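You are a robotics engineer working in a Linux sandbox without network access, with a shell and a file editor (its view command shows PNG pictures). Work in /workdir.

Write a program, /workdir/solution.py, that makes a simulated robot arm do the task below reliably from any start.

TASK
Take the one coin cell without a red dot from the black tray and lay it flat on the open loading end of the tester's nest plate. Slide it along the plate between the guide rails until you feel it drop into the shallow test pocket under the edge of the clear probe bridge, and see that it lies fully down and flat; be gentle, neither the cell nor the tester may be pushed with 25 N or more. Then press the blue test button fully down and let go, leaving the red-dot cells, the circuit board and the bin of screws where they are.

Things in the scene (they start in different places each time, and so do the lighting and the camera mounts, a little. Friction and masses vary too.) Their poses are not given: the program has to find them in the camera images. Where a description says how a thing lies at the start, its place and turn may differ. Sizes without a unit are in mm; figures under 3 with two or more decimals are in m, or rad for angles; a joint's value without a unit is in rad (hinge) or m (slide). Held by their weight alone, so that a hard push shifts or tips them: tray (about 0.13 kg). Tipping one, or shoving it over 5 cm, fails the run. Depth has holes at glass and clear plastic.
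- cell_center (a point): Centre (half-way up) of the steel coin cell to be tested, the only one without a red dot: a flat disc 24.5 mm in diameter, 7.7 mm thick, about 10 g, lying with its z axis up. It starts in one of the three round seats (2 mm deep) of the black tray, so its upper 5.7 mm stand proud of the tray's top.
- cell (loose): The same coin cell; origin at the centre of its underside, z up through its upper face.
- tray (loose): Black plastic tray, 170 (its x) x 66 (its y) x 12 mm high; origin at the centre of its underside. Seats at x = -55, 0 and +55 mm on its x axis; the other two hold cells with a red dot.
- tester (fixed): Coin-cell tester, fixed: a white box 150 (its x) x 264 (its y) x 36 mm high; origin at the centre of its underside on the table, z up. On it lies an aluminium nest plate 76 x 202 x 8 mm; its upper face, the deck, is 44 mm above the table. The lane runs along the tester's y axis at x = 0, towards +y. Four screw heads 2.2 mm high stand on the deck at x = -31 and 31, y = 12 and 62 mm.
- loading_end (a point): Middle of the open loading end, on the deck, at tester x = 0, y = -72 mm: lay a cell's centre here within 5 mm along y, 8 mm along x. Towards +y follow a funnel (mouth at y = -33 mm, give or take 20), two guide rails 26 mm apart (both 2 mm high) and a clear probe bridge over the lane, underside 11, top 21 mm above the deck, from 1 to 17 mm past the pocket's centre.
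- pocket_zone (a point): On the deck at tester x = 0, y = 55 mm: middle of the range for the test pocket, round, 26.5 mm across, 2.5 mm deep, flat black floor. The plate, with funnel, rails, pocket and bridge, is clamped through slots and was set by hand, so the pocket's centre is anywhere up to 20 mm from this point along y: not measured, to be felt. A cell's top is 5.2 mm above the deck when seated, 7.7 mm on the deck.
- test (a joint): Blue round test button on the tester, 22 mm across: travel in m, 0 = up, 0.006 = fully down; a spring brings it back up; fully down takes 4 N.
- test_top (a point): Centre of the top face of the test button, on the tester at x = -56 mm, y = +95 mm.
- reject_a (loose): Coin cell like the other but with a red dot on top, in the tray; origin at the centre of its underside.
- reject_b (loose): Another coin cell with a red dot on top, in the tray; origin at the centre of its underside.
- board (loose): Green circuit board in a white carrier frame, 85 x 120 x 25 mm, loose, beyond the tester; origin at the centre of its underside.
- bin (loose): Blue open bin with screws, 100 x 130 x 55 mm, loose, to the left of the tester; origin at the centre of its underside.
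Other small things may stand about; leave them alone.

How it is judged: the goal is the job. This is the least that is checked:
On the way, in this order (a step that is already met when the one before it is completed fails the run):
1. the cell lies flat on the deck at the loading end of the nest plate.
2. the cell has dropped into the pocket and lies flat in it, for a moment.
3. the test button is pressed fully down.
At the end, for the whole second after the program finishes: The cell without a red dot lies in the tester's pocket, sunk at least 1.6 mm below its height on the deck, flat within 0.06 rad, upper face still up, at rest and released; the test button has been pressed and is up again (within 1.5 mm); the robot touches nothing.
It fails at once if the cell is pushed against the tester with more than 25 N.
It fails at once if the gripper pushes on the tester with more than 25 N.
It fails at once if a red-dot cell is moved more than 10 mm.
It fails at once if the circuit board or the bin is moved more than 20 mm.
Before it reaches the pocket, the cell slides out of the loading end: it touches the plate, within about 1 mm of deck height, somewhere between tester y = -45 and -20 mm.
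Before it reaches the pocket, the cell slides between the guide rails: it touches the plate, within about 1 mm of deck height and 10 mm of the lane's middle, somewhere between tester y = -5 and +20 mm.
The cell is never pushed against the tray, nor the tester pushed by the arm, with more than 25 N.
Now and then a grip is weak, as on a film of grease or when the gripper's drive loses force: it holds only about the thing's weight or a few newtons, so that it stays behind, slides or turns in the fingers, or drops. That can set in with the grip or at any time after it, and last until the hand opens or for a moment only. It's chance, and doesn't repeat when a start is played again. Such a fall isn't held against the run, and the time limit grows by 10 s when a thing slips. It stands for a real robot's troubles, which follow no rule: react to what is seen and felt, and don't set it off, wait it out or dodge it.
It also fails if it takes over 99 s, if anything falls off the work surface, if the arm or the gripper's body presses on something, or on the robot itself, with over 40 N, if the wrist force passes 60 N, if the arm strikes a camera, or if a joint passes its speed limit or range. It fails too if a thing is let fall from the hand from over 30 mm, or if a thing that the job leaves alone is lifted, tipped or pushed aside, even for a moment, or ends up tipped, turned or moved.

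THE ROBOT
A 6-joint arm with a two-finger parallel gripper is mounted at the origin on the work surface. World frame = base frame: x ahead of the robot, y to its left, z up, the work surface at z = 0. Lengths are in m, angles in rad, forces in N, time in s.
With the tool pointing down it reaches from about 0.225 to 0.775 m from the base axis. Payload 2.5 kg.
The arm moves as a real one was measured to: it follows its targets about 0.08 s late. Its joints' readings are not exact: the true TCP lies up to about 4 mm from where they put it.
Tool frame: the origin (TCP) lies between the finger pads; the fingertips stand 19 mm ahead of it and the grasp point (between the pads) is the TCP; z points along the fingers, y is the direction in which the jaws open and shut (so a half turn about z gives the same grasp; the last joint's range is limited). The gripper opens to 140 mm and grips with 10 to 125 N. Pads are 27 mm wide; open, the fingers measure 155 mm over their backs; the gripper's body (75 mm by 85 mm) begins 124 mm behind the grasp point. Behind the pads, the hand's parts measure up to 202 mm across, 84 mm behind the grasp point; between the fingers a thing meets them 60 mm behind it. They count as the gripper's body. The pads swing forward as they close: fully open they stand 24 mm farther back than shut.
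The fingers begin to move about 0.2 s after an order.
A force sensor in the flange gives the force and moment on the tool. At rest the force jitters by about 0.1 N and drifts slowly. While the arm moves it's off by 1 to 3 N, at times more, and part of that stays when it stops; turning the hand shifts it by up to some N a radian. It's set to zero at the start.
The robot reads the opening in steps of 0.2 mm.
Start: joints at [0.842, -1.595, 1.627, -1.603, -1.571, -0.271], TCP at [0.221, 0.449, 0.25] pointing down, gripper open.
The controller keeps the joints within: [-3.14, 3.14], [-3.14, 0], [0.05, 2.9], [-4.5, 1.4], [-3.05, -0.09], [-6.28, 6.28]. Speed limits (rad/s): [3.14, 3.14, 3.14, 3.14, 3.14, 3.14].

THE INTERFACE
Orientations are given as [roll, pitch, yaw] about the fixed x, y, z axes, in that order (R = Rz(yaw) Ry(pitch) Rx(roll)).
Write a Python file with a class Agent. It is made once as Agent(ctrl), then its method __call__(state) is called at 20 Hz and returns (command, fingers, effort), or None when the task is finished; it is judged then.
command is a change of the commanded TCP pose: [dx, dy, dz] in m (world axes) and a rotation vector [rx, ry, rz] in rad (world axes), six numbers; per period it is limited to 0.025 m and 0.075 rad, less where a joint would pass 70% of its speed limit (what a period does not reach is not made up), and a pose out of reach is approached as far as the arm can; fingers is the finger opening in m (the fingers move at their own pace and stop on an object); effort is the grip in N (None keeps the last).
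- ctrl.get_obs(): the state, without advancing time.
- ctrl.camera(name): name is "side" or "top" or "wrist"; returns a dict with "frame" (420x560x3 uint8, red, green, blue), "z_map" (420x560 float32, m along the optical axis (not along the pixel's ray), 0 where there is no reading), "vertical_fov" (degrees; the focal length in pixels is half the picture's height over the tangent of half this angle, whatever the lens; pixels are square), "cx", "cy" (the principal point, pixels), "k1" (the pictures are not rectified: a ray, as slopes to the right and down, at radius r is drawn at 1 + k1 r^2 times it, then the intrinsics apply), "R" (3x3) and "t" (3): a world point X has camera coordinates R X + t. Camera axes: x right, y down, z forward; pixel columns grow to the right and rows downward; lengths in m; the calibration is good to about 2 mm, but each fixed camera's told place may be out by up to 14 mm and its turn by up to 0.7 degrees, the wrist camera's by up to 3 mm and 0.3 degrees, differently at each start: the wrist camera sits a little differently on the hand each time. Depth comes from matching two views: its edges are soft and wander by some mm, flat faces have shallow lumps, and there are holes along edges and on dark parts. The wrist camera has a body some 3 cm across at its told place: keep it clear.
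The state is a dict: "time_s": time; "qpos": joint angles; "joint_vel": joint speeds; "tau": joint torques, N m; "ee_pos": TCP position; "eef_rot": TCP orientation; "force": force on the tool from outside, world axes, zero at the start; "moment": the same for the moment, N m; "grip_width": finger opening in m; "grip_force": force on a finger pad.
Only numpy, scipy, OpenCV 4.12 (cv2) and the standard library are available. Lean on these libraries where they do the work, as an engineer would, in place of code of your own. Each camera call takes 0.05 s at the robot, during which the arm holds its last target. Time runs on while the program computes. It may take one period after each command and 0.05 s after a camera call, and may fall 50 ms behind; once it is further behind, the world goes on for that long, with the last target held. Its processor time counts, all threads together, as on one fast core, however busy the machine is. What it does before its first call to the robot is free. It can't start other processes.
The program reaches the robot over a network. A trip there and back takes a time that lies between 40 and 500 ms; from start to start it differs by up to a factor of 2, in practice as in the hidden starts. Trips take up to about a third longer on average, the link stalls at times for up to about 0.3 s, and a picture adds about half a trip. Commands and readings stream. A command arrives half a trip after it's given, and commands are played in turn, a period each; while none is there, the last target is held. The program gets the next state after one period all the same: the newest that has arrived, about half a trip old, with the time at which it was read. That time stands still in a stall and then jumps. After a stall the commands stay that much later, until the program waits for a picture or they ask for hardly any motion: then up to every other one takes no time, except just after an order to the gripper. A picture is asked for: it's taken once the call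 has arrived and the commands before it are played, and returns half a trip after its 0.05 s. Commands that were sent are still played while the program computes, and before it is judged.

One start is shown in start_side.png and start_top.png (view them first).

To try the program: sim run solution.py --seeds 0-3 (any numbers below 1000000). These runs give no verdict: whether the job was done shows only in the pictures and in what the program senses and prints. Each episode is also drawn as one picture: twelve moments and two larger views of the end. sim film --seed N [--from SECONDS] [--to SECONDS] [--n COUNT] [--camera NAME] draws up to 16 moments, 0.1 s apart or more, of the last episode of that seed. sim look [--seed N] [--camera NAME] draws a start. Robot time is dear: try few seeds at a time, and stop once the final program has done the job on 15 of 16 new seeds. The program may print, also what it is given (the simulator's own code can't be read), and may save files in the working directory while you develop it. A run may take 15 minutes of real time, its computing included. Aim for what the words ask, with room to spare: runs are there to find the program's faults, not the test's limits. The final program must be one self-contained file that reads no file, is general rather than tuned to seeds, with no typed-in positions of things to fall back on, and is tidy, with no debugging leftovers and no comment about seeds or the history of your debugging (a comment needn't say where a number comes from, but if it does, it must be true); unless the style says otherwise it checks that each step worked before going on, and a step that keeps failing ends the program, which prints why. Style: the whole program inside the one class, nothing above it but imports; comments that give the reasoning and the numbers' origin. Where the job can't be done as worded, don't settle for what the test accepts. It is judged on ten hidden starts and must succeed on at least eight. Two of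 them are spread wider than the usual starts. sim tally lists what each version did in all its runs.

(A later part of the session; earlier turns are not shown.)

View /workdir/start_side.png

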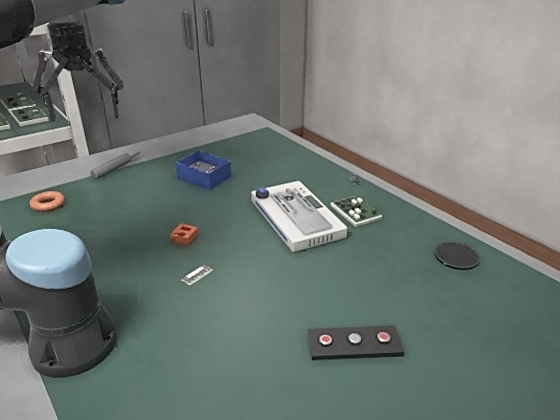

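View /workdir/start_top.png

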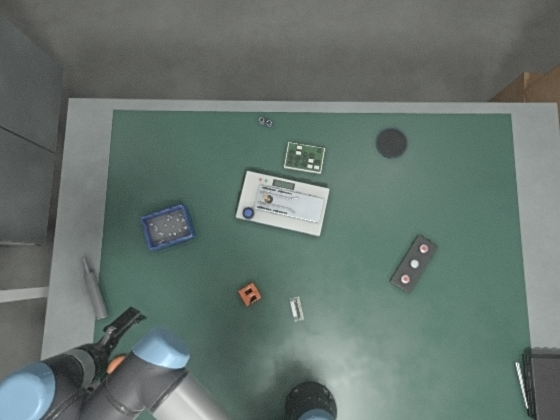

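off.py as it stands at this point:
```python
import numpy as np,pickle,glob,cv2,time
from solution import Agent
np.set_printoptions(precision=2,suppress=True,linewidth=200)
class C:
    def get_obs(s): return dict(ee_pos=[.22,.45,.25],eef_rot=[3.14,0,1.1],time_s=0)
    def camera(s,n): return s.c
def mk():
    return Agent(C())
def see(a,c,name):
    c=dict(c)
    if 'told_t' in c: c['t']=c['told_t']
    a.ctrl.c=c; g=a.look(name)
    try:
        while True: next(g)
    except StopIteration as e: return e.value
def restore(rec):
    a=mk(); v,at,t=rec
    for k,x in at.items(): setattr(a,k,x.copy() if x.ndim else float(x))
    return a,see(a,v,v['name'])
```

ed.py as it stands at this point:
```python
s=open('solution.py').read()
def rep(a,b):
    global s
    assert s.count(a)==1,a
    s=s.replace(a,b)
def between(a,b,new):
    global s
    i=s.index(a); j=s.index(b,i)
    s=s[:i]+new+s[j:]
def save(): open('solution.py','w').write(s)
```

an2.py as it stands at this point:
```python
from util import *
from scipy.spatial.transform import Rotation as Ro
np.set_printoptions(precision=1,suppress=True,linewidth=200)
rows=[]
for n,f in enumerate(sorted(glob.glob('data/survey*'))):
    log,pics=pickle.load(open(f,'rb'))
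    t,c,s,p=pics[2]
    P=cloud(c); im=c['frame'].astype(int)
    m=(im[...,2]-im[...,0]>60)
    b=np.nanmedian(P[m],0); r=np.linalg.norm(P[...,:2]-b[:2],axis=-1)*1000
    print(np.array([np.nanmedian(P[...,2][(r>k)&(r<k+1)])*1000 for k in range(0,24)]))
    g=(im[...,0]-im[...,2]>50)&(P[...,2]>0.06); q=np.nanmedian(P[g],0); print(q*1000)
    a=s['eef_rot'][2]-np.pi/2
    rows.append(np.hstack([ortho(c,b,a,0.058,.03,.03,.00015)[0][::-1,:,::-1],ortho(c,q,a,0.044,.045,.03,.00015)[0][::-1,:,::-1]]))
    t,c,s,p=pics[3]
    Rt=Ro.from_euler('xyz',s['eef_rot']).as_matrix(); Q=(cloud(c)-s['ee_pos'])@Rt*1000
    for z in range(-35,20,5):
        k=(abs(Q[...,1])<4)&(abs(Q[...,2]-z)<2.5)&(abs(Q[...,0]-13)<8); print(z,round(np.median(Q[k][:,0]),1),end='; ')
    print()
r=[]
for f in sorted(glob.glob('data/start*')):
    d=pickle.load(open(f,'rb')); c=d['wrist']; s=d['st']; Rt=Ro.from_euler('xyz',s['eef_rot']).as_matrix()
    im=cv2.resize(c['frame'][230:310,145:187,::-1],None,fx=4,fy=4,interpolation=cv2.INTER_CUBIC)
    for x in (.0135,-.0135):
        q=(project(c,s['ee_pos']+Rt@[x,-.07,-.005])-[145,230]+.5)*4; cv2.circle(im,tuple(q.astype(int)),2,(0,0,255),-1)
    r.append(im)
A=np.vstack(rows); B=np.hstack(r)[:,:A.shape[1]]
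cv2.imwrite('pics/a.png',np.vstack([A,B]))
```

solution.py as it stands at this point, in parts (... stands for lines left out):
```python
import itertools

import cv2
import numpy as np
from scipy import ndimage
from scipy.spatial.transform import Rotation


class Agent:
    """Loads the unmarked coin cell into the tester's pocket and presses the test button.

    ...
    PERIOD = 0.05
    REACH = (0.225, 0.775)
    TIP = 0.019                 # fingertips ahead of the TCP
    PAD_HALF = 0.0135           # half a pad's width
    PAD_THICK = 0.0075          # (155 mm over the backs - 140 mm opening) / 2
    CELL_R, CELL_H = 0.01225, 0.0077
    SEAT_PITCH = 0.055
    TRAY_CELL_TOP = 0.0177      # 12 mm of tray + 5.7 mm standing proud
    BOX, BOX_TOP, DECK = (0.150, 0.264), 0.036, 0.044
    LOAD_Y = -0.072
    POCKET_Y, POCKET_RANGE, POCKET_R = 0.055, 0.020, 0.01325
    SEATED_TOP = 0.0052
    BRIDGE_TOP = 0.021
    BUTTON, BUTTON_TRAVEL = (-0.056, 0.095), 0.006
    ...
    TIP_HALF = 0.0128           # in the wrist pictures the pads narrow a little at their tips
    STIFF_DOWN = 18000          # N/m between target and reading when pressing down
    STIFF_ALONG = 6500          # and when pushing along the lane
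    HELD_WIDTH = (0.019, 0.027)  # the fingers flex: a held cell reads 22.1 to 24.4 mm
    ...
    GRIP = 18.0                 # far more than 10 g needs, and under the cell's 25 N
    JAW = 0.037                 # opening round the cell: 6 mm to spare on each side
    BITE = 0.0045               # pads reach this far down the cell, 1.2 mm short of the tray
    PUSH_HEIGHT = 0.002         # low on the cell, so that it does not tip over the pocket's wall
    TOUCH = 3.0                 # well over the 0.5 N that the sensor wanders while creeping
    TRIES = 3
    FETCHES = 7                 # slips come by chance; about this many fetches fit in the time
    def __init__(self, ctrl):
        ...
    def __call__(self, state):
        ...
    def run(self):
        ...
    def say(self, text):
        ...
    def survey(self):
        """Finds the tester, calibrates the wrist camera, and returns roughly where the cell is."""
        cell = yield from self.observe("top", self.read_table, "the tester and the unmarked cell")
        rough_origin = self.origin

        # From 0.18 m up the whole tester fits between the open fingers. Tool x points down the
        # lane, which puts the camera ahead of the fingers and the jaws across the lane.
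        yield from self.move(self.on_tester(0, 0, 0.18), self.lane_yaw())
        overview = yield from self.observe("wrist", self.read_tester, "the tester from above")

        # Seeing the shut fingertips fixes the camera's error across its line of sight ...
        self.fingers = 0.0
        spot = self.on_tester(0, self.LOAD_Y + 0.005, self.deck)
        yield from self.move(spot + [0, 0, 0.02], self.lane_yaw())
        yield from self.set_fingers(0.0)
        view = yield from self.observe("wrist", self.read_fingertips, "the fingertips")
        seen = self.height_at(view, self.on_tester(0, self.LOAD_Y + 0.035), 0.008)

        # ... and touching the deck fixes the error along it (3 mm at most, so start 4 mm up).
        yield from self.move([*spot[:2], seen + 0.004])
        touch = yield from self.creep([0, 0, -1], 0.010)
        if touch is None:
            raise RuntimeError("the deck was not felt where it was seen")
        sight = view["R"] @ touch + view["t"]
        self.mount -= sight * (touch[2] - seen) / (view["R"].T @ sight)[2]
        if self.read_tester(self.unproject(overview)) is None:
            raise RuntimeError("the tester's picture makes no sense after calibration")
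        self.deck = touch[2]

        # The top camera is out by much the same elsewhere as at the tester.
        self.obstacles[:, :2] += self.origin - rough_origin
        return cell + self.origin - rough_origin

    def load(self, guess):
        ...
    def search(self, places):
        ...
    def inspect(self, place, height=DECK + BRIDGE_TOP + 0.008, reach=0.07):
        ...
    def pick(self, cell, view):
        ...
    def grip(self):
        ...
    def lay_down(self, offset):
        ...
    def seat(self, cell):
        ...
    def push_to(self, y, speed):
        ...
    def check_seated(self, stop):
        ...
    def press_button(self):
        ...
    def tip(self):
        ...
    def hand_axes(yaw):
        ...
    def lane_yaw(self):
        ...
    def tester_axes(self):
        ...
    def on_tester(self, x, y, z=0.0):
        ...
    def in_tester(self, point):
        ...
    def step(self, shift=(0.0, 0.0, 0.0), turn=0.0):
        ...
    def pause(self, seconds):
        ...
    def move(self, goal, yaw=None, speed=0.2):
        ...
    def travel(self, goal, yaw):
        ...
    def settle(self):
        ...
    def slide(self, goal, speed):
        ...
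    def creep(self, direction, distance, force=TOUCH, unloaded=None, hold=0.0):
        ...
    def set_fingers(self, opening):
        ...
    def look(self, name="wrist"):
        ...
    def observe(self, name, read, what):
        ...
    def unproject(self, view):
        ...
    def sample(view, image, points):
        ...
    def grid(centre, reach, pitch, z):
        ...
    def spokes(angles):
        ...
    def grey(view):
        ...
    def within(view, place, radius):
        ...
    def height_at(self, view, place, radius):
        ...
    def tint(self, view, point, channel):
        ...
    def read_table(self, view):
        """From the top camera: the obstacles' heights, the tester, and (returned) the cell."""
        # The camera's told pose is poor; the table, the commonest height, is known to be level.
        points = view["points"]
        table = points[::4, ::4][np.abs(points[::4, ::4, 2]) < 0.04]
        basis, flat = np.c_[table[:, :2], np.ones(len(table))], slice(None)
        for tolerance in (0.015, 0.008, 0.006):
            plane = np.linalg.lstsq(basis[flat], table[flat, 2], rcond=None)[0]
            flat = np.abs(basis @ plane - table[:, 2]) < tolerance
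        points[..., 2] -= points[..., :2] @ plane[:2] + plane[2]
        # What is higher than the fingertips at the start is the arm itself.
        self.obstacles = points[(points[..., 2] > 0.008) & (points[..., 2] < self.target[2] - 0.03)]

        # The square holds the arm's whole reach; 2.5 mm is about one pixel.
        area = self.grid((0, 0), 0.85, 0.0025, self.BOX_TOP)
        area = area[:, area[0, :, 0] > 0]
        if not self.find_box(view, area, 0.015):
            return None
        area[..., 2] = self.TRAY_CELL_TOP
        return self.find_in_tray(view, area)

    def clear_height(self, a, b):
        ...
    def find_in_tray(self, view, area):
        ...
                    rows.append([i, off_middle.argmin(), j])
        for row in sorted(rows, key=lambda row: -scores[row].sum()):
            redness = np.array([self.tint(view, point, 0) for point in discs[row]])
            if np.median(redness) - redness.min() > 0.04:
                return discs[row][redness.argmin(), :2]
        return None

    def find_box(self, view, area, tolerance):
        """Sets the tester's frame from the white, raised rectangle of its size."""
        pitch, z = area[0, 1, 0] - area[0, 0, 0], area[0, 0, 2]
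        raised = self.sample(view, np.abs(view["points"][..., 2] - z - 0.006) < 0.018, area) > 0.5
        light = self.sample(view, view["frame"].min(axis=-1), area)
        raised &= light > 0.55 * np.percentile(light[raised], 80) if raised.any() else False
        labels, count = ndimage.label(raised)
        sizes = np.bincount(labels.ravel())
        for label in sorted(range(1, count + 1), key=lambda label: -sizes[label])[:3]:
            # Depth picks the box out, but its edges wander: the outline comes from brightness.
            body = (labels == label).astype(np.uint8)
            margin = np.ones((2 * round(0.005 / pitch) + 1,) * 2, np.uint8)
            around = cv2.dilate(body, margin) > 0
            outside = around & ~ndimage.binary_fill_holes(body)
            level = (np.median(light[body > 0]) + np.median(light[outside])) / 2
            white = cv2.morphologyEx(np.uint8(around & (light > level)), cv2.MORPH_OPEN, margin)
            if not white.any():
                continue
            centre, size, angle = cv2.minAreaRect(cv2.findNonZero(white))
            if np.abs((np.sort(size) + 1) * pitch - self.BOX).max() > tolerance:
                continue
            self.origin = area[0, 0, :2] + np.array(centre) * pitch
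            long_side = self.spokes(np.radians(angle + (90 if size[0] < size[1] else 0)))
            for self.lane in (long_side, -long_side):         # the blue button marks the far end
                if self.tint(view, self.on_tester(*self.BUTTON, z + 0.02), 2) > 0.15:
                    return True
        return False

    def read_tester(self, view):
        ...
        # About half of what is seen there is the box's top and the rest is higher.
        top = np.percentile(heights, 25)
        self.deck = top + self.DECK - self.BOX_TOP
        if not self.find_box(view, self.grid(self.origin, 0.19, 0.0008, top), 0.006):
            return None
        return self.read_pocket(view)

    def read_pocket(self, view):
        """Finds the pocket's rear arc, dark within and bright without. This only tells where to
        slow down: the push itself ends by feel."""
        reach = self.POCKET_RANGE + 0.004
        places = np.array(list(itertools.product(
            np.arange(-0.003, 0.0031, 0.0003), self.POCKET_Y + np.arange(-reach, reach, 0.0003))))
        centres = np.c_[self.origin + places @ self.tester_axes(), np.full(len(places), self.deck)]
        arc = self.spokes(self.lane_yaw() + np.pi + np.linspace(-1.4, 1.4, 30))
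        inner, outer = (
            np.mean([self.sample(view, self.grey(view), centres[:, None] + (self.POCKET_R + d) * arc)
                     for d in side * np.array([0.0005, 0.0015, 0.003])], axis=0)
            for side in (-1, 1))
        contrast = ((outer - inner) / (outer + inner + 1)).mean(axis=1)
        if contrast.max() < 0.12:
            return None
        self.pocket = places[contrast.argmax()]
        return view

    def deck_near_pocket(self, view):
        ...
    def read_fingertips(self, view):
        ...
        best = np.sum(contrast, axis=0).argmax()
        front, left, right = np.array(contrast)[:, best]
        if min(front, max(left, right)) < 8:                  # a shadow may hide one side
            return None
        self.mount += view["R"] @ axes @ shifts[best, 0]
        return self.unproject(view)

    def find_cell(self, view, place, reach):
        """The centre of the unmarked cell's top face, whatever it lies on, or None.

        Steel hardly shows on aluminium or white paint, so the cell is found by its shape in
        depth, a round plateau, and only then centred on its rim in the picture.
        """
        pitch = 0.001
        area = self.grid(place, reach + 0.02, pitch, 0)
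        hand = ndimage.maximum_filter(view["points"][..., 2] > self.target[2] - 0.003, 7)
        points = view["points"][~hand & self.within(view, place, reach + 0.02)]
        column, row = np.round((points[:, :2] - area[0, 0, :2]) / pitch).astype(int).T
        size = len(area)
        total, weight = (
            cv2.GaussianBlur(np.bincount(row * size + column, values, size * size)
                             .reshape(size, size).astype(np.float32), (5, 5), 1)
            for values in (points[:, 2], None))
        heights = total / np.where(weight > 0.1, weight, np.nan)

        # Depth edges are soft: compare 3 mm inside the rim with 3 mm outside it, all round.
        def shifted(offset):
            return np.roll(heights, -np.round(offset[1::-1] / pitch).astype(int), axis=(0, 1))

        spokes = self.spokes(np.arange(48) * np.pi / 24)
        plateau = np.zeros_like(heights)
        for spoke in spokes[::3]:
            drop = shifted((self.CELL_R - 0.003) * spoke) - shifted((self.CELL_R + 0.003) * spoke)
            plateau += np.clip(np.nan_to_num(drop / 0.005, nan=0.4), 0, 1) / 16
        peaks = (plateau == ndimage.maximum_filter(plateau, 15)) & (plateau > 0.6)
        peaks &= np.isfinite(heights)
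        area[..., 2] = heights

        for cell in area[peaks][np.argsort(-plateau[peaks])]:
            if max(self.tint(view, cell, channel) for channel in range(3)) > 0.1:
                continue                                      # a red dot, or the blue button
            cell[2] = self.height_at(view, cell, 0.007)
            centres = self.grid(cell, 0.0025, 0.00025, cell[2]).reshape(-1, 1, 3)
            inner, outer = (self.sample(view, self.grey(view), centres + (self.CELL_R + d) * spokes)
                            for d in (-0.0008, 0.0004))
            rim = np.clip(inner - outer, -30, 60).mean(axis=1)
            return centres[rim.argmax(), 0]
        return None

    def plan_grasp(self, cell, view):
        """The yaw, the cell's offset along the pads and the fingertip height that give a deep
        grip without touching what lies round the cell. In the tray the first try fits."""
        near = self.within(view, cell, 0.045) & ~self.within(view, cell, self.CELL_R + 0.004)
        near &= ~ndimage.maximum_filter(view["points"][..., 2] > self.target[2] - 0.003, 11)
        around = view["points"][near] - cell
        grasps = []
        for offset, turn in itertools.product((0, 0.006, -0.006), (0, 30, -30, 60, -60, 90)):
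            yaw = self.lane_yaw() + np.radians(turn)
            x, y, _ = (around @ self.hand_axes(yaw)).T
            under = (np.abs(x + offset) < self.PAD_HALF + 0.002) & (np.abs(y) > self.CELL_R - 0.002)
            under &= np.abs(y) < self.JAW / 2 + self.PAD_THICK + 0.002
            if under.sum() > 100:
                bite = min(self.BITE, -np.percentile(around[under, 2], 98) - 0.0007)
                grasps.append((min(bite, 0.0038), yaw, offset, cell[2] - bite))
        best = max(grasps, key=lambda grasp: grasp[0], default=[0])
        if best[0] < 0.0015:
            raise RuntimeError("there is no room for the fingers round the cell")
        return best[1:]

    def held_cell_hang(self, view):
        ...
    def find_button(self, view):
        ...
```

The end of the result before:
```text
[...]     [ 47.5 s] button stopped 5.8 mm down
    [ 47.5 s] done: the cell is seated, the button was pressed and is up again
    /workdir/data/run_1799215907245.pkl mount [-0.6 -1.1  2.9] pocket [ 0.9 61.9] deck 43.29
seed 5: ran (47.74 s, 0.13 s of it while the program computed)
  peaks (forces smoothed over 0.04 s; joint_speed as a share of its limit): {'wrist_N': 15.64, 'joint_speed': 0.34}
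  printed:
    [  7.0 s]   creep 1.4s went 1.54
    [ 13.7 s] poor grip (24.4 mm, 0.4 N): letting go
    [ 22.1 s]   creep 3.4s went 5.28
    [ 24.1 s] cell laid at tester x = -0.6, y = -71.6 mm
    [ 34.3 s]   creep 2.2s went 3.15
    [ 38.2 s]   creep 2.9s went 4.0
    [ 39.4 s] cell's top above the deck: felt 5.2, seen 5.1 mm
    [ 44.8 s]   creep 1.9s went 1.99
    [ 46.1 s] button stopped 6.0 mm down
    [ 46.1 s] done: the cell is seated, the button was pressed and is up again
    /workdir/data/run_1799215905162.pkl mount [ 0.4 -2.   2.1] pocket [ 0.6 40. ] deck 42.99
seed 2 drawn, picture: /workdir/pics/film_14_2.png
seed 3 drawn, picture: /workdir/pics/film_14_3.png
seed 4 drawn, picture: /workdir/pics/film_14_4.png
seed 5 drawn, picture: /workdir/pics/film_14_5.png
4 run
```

```bash
cd /workdir; cat > an4.py <<'E'
from off import *
import sys
rows=[]
for f in sorted(glob.glob('data/run*'))[int(sys.argv[1]):]:
    log,views=pickle.load(open(f,'rb')); row=[]
    for i,rec in enumerate(views):
        if i==0: continue
        a,v=restore(rec)
        place=a.target[:2]+.04*a.lane[:2]
        c=a.find_cell(v,place,.2 if i<3 else .06)
        if i<3:
            if c is not None: print('FALSE',f,i,a.in_tester(c)*1e3,c[2])
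            continue
        if c is None or len(row)>=7: continue
        P=v['points']; m=a.within(v,c,.017)&(abs(P[...,2]-c[2])<.003)
        d=P[m].mean(0); print(f[-10:],i,a.in_tester(c)*1e3,'depth centroid diff',(a.in_tester(d)-a.in_tester(c))*1e3)
        im=a.sample(v,v['frame'],a.grid(c,.022,.0002,c[2]))[...,::-1].astype(np.uint8).copy()
        for s in a.spokes(np.arange(24)*np.pi/12): cv2.circle(im,tuple(np.round(110+s[:2]*61.25).astype(int)),1,(0,0,255),-1)
        row.append(im)
    while len(row)<7: row.append(row[0]*0)
    rows.append(np.hstack(row))
cv2.imwrite('pics/a.png',np.vstack(rows))
E
python3 an4.py 0
```

View /workdir/pics/a.png

```text
FALSE data/run_1799215681534.pkl 1 [145.19 -98.43] 0.01670078103299304
FALSE data/run_1799215681534.pkl 2 [148.54 -89.89] 0.014461514599516435
681534.pkl 3 [  28.65 -333.55] depth centroid diff [0.54 0.83]
681534.pkl 5 [  0.19 -70.67] depth centroid diff [-0.87 -0.48]
681534.pkl 8 [ 0.56 69.53] depth centroid diff [-0.06 -5.94]
681534.pkl 9 [-1.43 70.33] depth centroid diff [1.99 6.7 ]
FALSE data/run_1799215715092.pkl 1 [ 73.3  101.14] 0.03394576394578235
FALSE data/run_1799215715092.pkl 2 [127.51 -81.65] 0.014554648097262899
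715092.pkl 3 [ -51.78 -238.38] depth centroid diff [0.11 0.51]
715092.pkl 4 [ -51.33 -238.19] depth centroid diff [0.17 0.46]
715092.pkl 5 [ -51.87 -238.33] depth centroid diff [-0.02  0.56]
715092.pkl 7 [ -0.54 -72.13] depth centroid diff [0.21 1.17]
715092.pkl 10 [-0.9  52.37] depth centroid diff [1.22 4.99]
715092.pkl 11 [ 4.46 51.14] depth centroid diff [-4.1   6.17]
FALSE data/run_1799215905162.pkl 1 [  74.27 -137.09] 0.018283921175088
FALSE data/run_1799215905162.pkl 2 [ -75.07 -125.64] 0.0328614071476387
905162.pkl 3 [  28.35 -355.92] depth centroid diff [-0.22  0.89]
905162.pkl 5 [ -0.55 -71.56] depth centroid diff [0.76 0.47]
905162.pkl 7 [ 0.52 40.08] depth centroid diff [ 0.15 -4.77]
905162.pkl 8 [-65.22 122.71] depth centroid diff [ 3.35 -0.16]
905162.pkl 9 [-1.45 42.26] depth centroid diff [1.68 5.46]
FALSE data/run_1799215907245.pkl 1 [ 80.39 119.48] 0.027601264760778753
FALSE data/run_1799215907245.pkl 2 [ -72.52 -118.35] 0.033366533289099186
907245.pkl 3 [-142.37 -273.29] depth centroid diff [0.25 0.08]
907245.pkl 5 [  0.22 -74.25] depth centroid diff [0.24 3.46]
907245.pkl 8 [-62.3 124.8] depth centroid diff [ 2.31 -2.2 ]
907245.pkl 9 [-62.3 124.8] depth centroid diff [ 2.57 -2.28]
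FALSE data/run_1799215907380.pkl 1 [ -75.42 -133.91] 0.02423532941746623
FALSE data/run_1799215907380.pkl 2 [ -72.3  -120.69] 0.033818426971365605
907380.pkl 3 [ -78.93 -359.85] depth centroid diff [-0.46  0.69]
907380.pkl 5 [ -0.49 -71.73] depth centroid diff [0.49 0.11]
907380.pkl 7 [-1.43 41.89] depth centroid diff [1.6  7.35]
907380.pkl 8 [-2.35 43.12] depth centroid diff [2.67 5.72]
907380.pkl 9 [-64.98 123.88] depth centroid diff [ 3.35 -2.09]
FALSE data/run_1799215921302.pkl 1 [204.57  82.81] 0.025468107800450904
FALSE data/run_1799215921302.pkl 2 [ -70.07 -123.76] 0.034812300756369714
921302.pkl 3 [  77.19 -472.95] depth centroid diff [-0.04  0.15]
921302.pkl 4 [  78.95 -473.05] depth centroid diff [-0.51 -0.03]
921302.pkl 6 [  0.14 -71.46] depth centroid diff [-0.29 -0.09]
921302.pkl 9 [-2.19 62.32] depth centroid diff [1.31 6.07]
921302.pkl 10 [-0.8  60.57] depth centroid diff [-0.18 -7.06]
```

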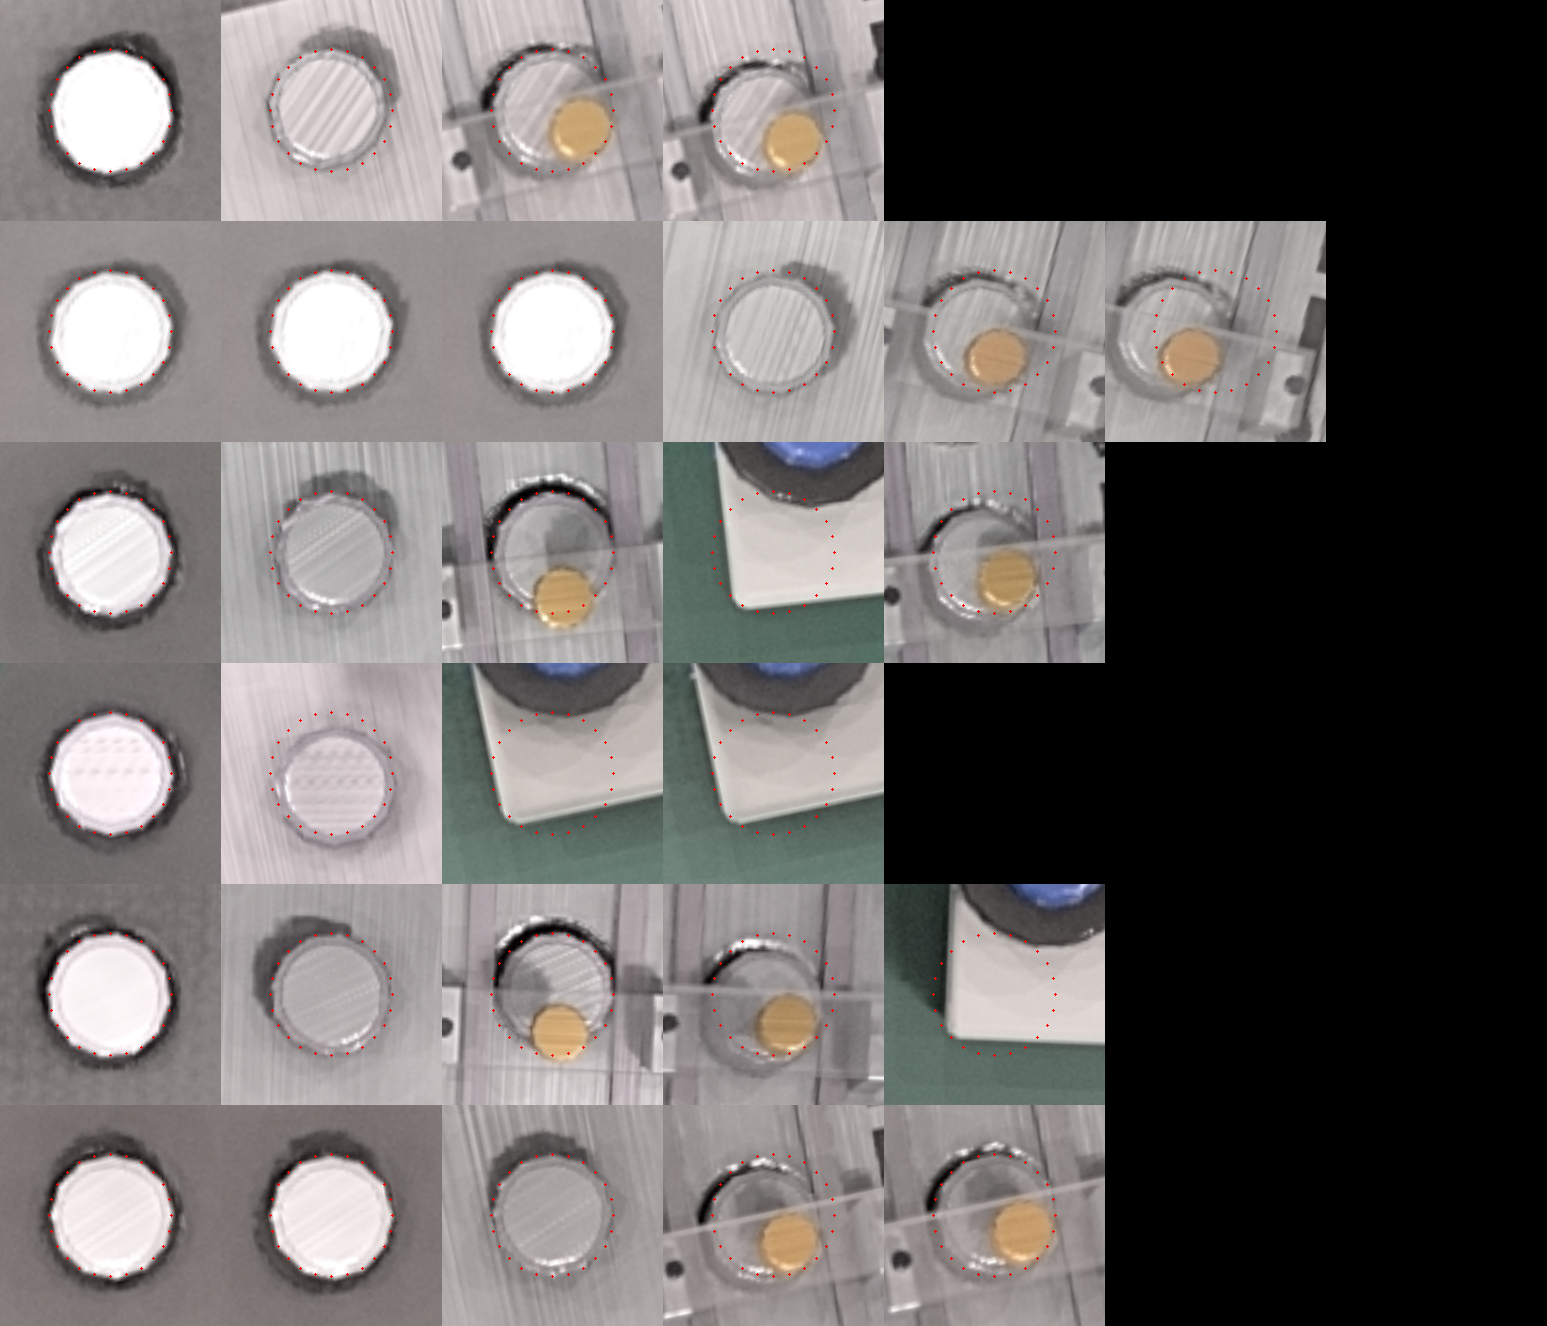

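```bash
cd /workdir; python3 - <<'E'
from ed import *
between('    def find_cell(','    def plan_grasp(','''    def below_hand(self, view, place, radius):
        """The points round a place, without the hand and the smeared depth along its outline."""
        hand = ndimage.maximum_filter(view["points"][..., 2] > self.target[2] - 0.003, 11)
        return view["points"][~hand & self.within(view, place, radius)]

    def find_cell(self, view, place, reach):
        """The centre of the unmarked cell's top face, whatever it lies on, or None.

        Steel hardly shows on aluminium or white paint, so the cell is found by its shape in
        depth: a round plateau of the right size.
        """
        pitch = 0.001
        area = self.grid(place, reach + 0.02, pitch, 0)
        points = self.below_hand(view, place, reach + 0.02)
        column, row = np.round((points[:, :2] - area[0, 0, :2]) / pitch).astype(int).T
        size = len(area)
        total, weight = (
            cv2.GaussianBlur(np.bincount(row * size + column, values, size * size)
                             .reshape(size, size).astype(np.float32), (3, 3), 0)
            for values in (points[:, 2], None))
        area[..., 2] = heights = total / np.where(weight > 0.05, weight, np.nan)

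        def shifted(offset):
            return np.roll(heights, -np.round(offset[1::-1] / pitch).astype(int), axis=(0, 1))

        # Depth edges are soft: compare 3 mm inside the rim with 4 mm outside it, all round.
        plateau = np.zeros_like(heights)
        for spoke in self.spokes(np.arange(16) * np.pi / 8):
            drop = shifted((self.CELL_R - 0.003) * spoke) - shifted((self.CELL_R + 0.004) * spoke)
            plateau += np.clip(np.nan_to_num(drop / 0.005, nan=0.3), 0, 1) / 16
        plateau = cv2.GaussianBlur(plateau, (5, 5), 0) * np.isfinite(heights)
        peaks = (plateau == ndimage.maximum_filter(plateau, 15)) & (plateau > 0.5)

        # A box's corner follows a circle of this size for less than half of the way round.
        best, best_roundness = None, 0.62
        for guess in area[peaks][np.argsort(-plateau[peaks])[:12]]:
            cell, roundness = self.fit_rim(area, guess)
            grey = max(self.tint(view, cell, channel) for channel in range(3)) < 0.1
            if grey and roundness > best_roundness:
                best, best_roundness = cell, roundness
        return best

    def fit_rim(self, area, guess):
        """Fits the cell's circle to where a height map falls away from the flat face at a guess.
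        Returns the face's centre and the share of the rim that fits."""
        inner = area[np.linalg.norm(area - guess, axis=-1) < 0.0075] - guess
        basis = np.c_[inner[:, :2], np.ones(len(inner))]
        plane = np.linalg.lstsq(basis, inner[:, 2], rcond=None)[0]
        if len(inner) < 100 or np.std(basis @ plane - inner[:, 2]) > 0.0008:
            return guess, 0.0
        radii = np.arange(0.007, 0.018, 0.00025)
        rays = self.spokes(np.arange(48) * np.pi / 24)[:, None, :2] * radii[:, None]
        pixels = (guess[:2] + rays - area[0, 0, :2]) / (area[0, 1, 0] - area[0, 0, 0])
        heights = cv2.remap(np.float32(area[..., 2]), np.float32(pixels), None, cv2.INTER_LINEAR)
        # The ground right behind the cell is hidden, so a gap in the map counts as a drop.
        fallen = ~(heights > guess[2] + rays @ plane[:2] + plane[2] - 0.0028)
        rim = rays[np.arange(len(rays)), fallen.argmax(axis=1)]
        fit = optimize.least_squares(lambda centre: np.linalg.norm(rim - centre, axis=1) - self.CELL_R,
                                     [0, 0], loss="cauchy", f_scale=0.001, x_scale=0.001)
        centre = guess + [*fit.x, fit.x @ plane[:2] + plane[2]]
        return centre, np.mean(np.abs(fit.fun) < 0.0015)

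''')
rep('from scipy import ndimage','from scipy import ndimage, optimize')
between('        near = self.within(view, cell, 0.045)','        grasps = []','''        around = self.below_hand(view, cell, 0.045) - cell
        around = around[np.linalg.norm(around[:, :2], axis=1) > self.CELL_R + 0.004]
''')
rep('(0, 0.006, -0.006)','(0, 0.007, -0.007)')
rep('''        # ... and touching the deck fixes the error along it (3 mm at most, so start 4 mm up).
        yield from self.move([*spot[:2], seen + 0.004])
        touch = yield from self.creep([0, 0, -1], 0.010)
''','''        # ... and touching the deck fixes the error along it: 3 mm of mount, 2 mm of calibration.
        yield from self.move([*spot[:2], seen + 0.0055])
        touch = yield from self.creep([0, 0, -1], 0.012)
''')
save()
E
cat > an5.py <<'E'
from off import *
o=Agent.fit_rim; L=[]
def fr(s,a,g):
    r=o(s,a,g); L.append(round(float(r[1]),2)); return r
Agent.fit_rim=fr
for f in sorted(glob.glob('data/run*')):
    log,views=pickle.load(open(f,'rb'))
    for i,rec in enumerate(views[1:-1],1):
        a,v=restore(rec); L.clear(); t=time.time()
        c=a.find_cell(v,a.target[:2]+.04*a.lane[:2],.2 if i<3 else .07)
        print(f[-10:],i,None if c is None else (a.in_tester(c)*1e3,round(c[2]*1e3,1)),sorted(L)[::-1][:5],round(time.time()-t,2))
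ims=[pickle.load(open(f,'rb'))['wrist']['frame'][::2,::2,::-1] for f in sorted(glob.glob('data/start*'))]
im2=[pickle.load(open(f,'rb'))[1][1][0]['frame'][::2,::2,::-1] for f in sorted(glob.glob('data/run*'))]
cv2.imwrite('pics/a.png',np.vstack([np.hstack(ims),np.hstack(im2)]))
E
python3 an5.py
```

View /workdir/pics/a.png

```text
681534.pkl 1 None [0.6, 0.5, 0.4, 0.0, 0.0] 0.29
681534.pkl 2 None [0.54, 0.0, 0.0, 0.0, 0.0] 0.17
681534.pkl 3 (array([  29.83, -333.87]), np.float64(17.3)) [1.0, 0.85, 0.5, 0.48] 0.05
681534.pkl 4 None [] 0.01
681534.pkl 5 (array([ -0.13, -72.33]), np.float64(51.0)) [0.83, 0.44, 0.44] 0.05
681534.pkl 6 None [] 0.02
681534.pkl 7 None [0.35, 0.0, 0.0] 0.04
681534.pkl 8 None [0.54, 0.52, 0.48, 0.46, 0.0] 0.06
715092.pkl 1 (array([ 129.15, -109.79]), np.float64(15.5)) [0.65, 0.46, 0.44, 0.44, 0.44] 0.27
715092.pkl 2 (array([127.64, -83.42]), np.float64(14.7)) [0.81, 0.0, 0.0, 0.0, 0.0] 0.13
715092.pkl 3 (array([ -51.4 , -238.51]), np.float64(17.4)) [1.0, 1.0, 0.73, 0.46, 0.46] 0.07
715092.pkl 4 (array([ -51.01, -238.32]), np.float64(17.5)) [1.0, 0.94, 0.65, 0.48, 0.42] 0.07
715092.pkl 5 (array([ -51.75, -238.18]), np.float64(17.5)) [1.0, 1.0, 0.75, 0.44, 0.4] 0.07
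715092.pkl 6 None [] 0.02
715092.pkl 7 (array([ -0.15, -71.48]), np.float64(51.1)) [0.94] 0.02
715092.pkl 8 None [] 0.02
715092.pkl 9 None [0.5, 0.35, 0.0] 0.04
715092.pkl 10 None [0.58, 0.46, 0.44, 0.38, 0.0] 0.06
905162.pkl 1 None [0.56, 0.44, 0.4, 0.0, 0.0] 0.21
905162.pkl 2 None [0.0, 0.0] 0.09
905162.pkl 3 (array([  28.62, -354.95]), np.float64(17.2)) [0.9, 0.69, 0.44, 0.35] 0.07
905162.pkl 4 None [] 0.02
905162.pkl 5 (array([  0.48, -71.47]), np.float64(51.0)) [1.0] 0.03
905162.pkl 6 None [] 0.02
905162.pkl 7 None [0.52, 0.38, 0.0] 0.04
905162.pkl 8 None [0.58, 0.48, 0.44, 0.4, 0.0] 0.06
907245.pkl 1 None [0.48, 0.48, 0.46, 0.44, 0.0] 0.2
907245.pkl 2 None [0.0, 0.0] 0.07
907245.pkl 3 (array([-141.68, -273.34]), np.float64(16.9)) [1.0, 0.98, 0.38, 0.31] 0.06
907245.pkl 4 None [] 0.02
907245.pkl 5 (array([  0.94, -71.21]), np.float64(51.2)) [1.0, 0.46] 0.04
907245.pkl 6 None [] 0.02
907245.pkl 7 None [0.38, 0.0, 0.0, 0.0] 0.04
907245.pkl 8 None [0.56, 0.48, 0.44, 0.0, 0.0] 0.05
907380.pkl 1 None [0.56, 0.54, 0.52, 0.44, 0.44] 0.24
907380.pkl 2 None [0.0, 0.0] 0.08
907380.pkl 3 (array([ -78.75, -359.38]), np.float64(17.0)) [1.0, 1.0, 0.48, 0.42] 0.05
907380.pkl 4 None [] 0.02
907380.pkl 5 (array([  0.53, -72.11]), np.float64(51.0)) [0.9] 0.02
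907380.pkl 6 None [] 0.01
907380.pkl 7 None [0.42, 0.4, 0.0] 0.04
907380.pkl 8 (array([20.47, 64.9 ]), np.float64(44.0)) [0.69, 0.52, 0.46, 0.44, 0.0] 0.05
921302.pkl 1 None [0.48, 0.46, 0.44, 0.44, 0.44] 0.18
921302.pkl 2 None [0.4, 0.0] 0.06
921302.pkl 3 (array([  77.38, -473.3 ]), np.float64(17.6)) [1.0, 0.9, 0.48, 0.44] 0.04
921302.pkl 4 (array([  78.79, -473.46]), np.float64(17.3)) [1.0, 0.83, 0.44, 0.38] 0.04
921302.pkl 5 None [] 0.02
921302.pkl 6 (array([  0.09, -71.94]), np.float64(51.1)) [1.0, 0.0] 0.02
921302.pkl 7 None [] 0.01
921302.pkl 8 None [0.44, 0.0, 0.0] 0.03
921302.pkl 9 None [0.54, 0.54, 0.44, 0.42, 0.0] 0.05
```

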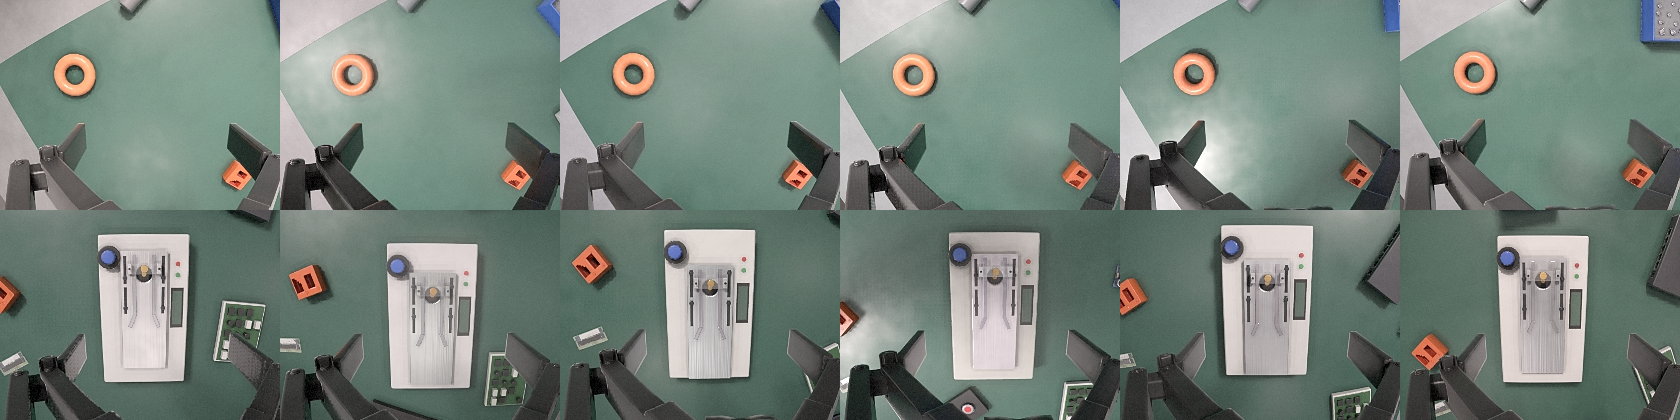

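```bash
cd /workdir; python3 - <<'E'
from ed import *
between('    def find_box(','    def read_pocket(','''    def find_box(self, view, area):
        """Sets the tester's frame roughly, from a white, raised rectangle of its size."""
        pitch, z = area[0, 1, 0] - area[0, 0, 0], area[0, 0, 2]
        raised = self.sample(view, np.abs(view["points"][..., 2] - z - 0.006) < 0.02, area) > 0.5
        if not raised.any():
            return False
        light = self.sample(view, view["frame"].min(axis=-1), area)
        white = np.uint8(raised & (light > 0.55 * np.percentile(light[raised], 80)))
        white = cv2.morphologyEx(white, cv2.MORPH_CLOSE, np.ones((3, 3)))
        white = cv2.morphologyEx(white, cv2.MORPH_OPEN, np.ones((3, 3)))
        outlines, _ = cv2.findContours(white, cv2.RETR_EXTERNAL, cv2.CHAIN_APPROX_SIMPLE)
        for outline in outlines:
            centre, size, angle = cv2.minAreaRect(outline)
            if np.abs(np.sort(size) * pitch - self.BOX).max() > 0.03:
                continue
            self.origin = area[0, 0, :2] + np.array(centre) * pitch
            long_side = self.spokes(np.radians(angle + (90 if size[0] < size[1] else 0)))
            for sign in (1, -1):                              # the blue button marks the far end
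                self.lane = sign * long_side
                if self.tint(view, self.on_tester(*self.BUTTON, z + 0.02), 2) > 0.15:
                    return True
        return False

    def fit_box_edges(self, view, top, reach):
        """Refines the tester's frame on the edges of its white top. The fit is a robust one, as
        glare on the mat, a finger or the overhanging nest plate may spoil stretches of them."""
        half = np.array(self.BOX) / 2
        normals = np.repeat([[1, 0], [-1, 0], [0, 1], [0, -1]], 50, axis=0)
        bases = half * (normals + np.tile(np.linspace(-0.9, 0.9, 50), 4)[:, None] * normals[:, ::-1])
        steps = np.arange(-reach, reach, 0.00025)
        flat = self.origin + (bases[:, None] + steps[:, None] * normals[:, None]) @ self.tester_axes()
        light = self.sample(view, view["frame"].min(axis=-1), np.insert(flat, 2, top, axis=-1))
        fall = light[:, :-8] - light[:, 8:]                   # over 2 mm, about two pixels
        sharp = fall.max(axis=1) > 30
        if np.sort(sharp.reshape(4, -1).sum(axis=1))[1] < 12:   # three sides are enough
            return False
        found = steps[4 + fall.argmax(axis=1)]
        # Unknowns: shifts along x and y, a turn, and an inset (the edges are rounded).
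        lever = bases[:, 0] * normals[:, 1] - bases[:, 1] * normals[:, 0]
        model = np.c_[normals, lever, np.ones(len(lever))]
        fit = optimize.least_squares(lambda p: (model @ p - found)[sharp], np.zeros(4),
                                     loss="soft_l1", f_scale=0.0002)
        self.origin = self.on_tester(*fit.x[:2])[:2]
        self.lane = self.spokes(self.lane_yaw() + fit.x[2])
        return np.median(np.abs(fit.fun)) < 0.001

    def read_tester(self, view):
        """From the wrist camera high over the tester: its frame, the deck and the pocket."""
        heights = view["points"][self.within(view, self.origin, 0.1), 2]
        heights = heights[np.abs(heights - self.BOX_TOP) < 0.015]
        if len(heights) < 1000:
            return None
        # About half of what is seen there is the box's top and the rest is higher.
        top = np.percentile(heights, 25)
        self.deck = top + self.DECK - self.BOX_TOP
        if not self.find_box(view, self.grid(self.origin, 0.2, 0.002, top)):
            return None
        self.fit_box_edges(view, top, 0.012)
        return self.read_pocket(view) if self.fit_box_edges(view, top, 0.004) else None

''')
rep('self.find_box(view, area, 0.015)','self.find_box(view, area)')
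rep('''        # The ground right behind the cell is hidden, so a gap in the map counts as a drop.
        fallen = ~(heights > guess[2] + rays @ plane[:2] + plane[2] - 0.0028)
        rim = rays[np.arange(len(rays)), fallen.argmax(axis=1)]
''','''        drop = guess[2] + rays @ plane[:2] + plane[2] - heights
        # The ground right behind the cell is hidden, so the rim may border on a gap in the map;
        # but it only counts where lower ground shows beyond. 2.8 mm is half its height in the tray.
        rim = rays[np.arange(len(rays)), (drop < 0.0028).argmin(axis=1)]
        grounded = (drop[:, -1] > 0.0028) & (drop[:, -1] < 0.025)
''')
rep('np.mean(np.abs(fit.fun) < 0.0015)','np.mean(grounded & (np.abs(fit.fun) < 0.0017))')
rep('''        # A box's corner follows a circle of this size for less than half of the way round.
        best, best_roundness = None, 0.62''','''        # A box's corner follows a circle of this size for about half of the way round.
        best, best_roundness = None, 0.6''')
save()
E
cat > an6.py <<'E'
from off import *
for f in sorted(glob.glob('data/run*')):
    log,views=pickle.load(open(f,'rb'))
    a,v=restore(views[0]); c=a.read_table(v); o=a.origin
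    b,_=restore(views[-1]); a,v=restore(views[1]); a.mount=b.mount; r=a.read_tester(a.unproject(v))
    print(f[-10:],c*1e3,r is not None,b.in_tester(a.origin)*1e3,'dyaw',round(np.degrees(a.lane_yaw()-b.lane_yaw()),2),'pocket',a.pocket*1e3,'close',a.in_tester(b.on_tester(*b.pocket))*1e3,'button',a.in_tester(b.find_button(_))*1e3)
E
python3 an6.py; python3 an5.py | grep -v '\[\]' | cut -c1-120
```

```text
681534.pkl [ 530. -245.] True [ 0.24 -0.09] dyaw -0.1 pocket [ 0.3 68.2] close [ 0.83 69.2 ] button [-55.03  95.35]
715092.pkl [547.5 -60. ] True [ 0.18 -0.19] dyaw -0.03 pocket [ 0.3 47.5] close [ 0.7  48.29] button [-55.43  95.88]
905162.pkl [ 507.5 -275. ] True [0.18 0.97] dyaw -0.03 pocket [-0.  37.9] close [ 0.4  39.03] button [-55.8   95.47]
907245.pkl [415.  -92.5] True [0.41 0.45] dyaw -0.08 pocket [ 0.3 60.1] close [ 0.41 61.45] button [-55.66  96.39]
907380.pkl [ 522.5 -197.5] True [-0.23 -0.16] dyaw 0.03 pocket [-0. 40.] close [ 0.85 40.46] button [-55.66  96.12]
921302.pkl [ 547.5 -265. ] True [ 0.09 -0.25] dyaw -0.06 pocket [-0.  59.8] close [-0.45 60.05] button [-56.46  95.2 ]
681534.pkl 1 (array([151.72,  -3.53]), np.float64(15.5)) [0.62, 0.5, 0.29, 0.0, 0.0] 0.25
681534.pkl 2 None [0.54, 0.0, 0.0, 0.0, 0.0] 0.17
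681534.pkl 3 (array([  29.83, -333.87]), np.float64(17.3)) [1.0, 0.88, 0.5, 0.5] 0.05
681534.pkl 5 (array([ -0.13, -72.33]), np.float64(51.0)) [0.88, 0.46, 0.1] 0.05
681534.pkl 7 None [0.23, 0.0, 0.0] 0.04
681534.pkl 8 None [0.56, 0.21, 0.06, 0.0, 0.0] 0.07
715092.pkl 1 (array([ 129.15, -109.79]), np.float64(15.5)) [0.62, 0.44, 0.44, 0.35, 0.17] 0.28
715092.pkl 2 (array([127.64, -83.42]), np.float64(14.7)) [0.81, 0.0, 0.0, 0.0, 0.0] 0.15
715092.pkl 3 (array([ -51.4 , -238.51]), np.float64(17.4)) [1.0, 1.0, 0.75, 0.42, 0.1] 0.06
715092.pkl 4 (array([ -51.01, -238.32]), np.float64(17.5)) [1.0, 1.0, 0.73, 0.46, 0.06] 0.06
715092.pkl 5 (array([ -51.75, -238.18]), np.float64(17.5)) [1.0, 1.0, 0.79, 0.38, 0.23] 0.07
715092.pkl 7 (array([ -0.15, -71.48]), np.float64(51.1)) [1.0] 0.03
715092.pkl 9 None [0.33, 0.25, 0.0] 0.05
715092.pkl 10 None [0.46, 0.4, 0.31, 0.04, 0.0] 0.06
905162.pkl 1 None [0.46, 0.42, 0.33, 0.0, 0.0] 0.19
905162.pkl 2 None [0.0, 0.0] 0.09
905162.pkl 3 (array([  28.62, -354.95]), np.float64(17.2)) [0.98, 0.77, 0.35, 0.25] 0.06
905162.pkl 5 (array([  0.48, -71.47]), np.float64(51.0)) [1.0] 0.03
905162.pkl 7 None [0.25, 0.21, 0.0] 0.04
905162.pkl 8 None [0.44, 0.25, 0.04, 0.02, 0.0] 0.07
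907245.pkl 1 None [0.5, 0.48, 0.44, 0.42, 0.0] 0.18
907245.pkl 2 None [0.0, 0.0] 0.06
907245.pkl 3 (array([-141.68, -273.34]), np.float64(16.9)) [1.0, 1.0, 0.42, 0.4] 0.05
907245.pkl 5 (array([  0.94, -71.21]), np.float64(51.2)) [1.0, 0.06] 0.04
907245.pkl 7 None [0.23, 0.0, 0.0, 0.0] 0.04
907245.pkl 8 None [0.33, 0.21, 0.02, 0.0, 0.0] 0.05
907380.pkl 1 None [0.52, 0.5, 0.46, 0.15, 0.1] 0.23
907380.pkl 2 None [0.0, 0.0] 0.08
907380.pkl 3 (array([ -78.75, -359.38]), np.float64(17.0)) [1.0, 1.0, 0.48, 0.46] 0.05
907380.pkl 5 (array([  0.53, -72.11]), np.float64(51.0)) [0.96] 0.03
907380.pkl 7 None [0.25, 0.06, 0.0] 0.05
907380.pkl 8 None [0.54, 0.44, 0.38, 0.02, 0.0] 0.07
921302.pkl 1 None [0.46, 0.46, 0.44, 0.19, 0.04] 0.22
921302.pkl 2 None [0.29, 0.0] 0.08
921302.pkl 3 (array([  77.38, -473.3 ]), np.float64(17.6)) [1.0, 0.94, 0.52, 0.44] 0.05
921302.pkl 4 (array([  78.79, -473.46]), np.float64(17.3)) [1.0, 0.88, 0.5, 0.4] 0.05
921302.pkl 6 (array([  0.09, -71.94]), np.float64(51.1)) [1.0, 0.0] 0.03
921302.pkl 8 None [0.25, 0.0, 0.0] 0.04
921302.pkl 9 None [0.4, 0.21, 0.04, 0.04, 0.0] 0.06
```

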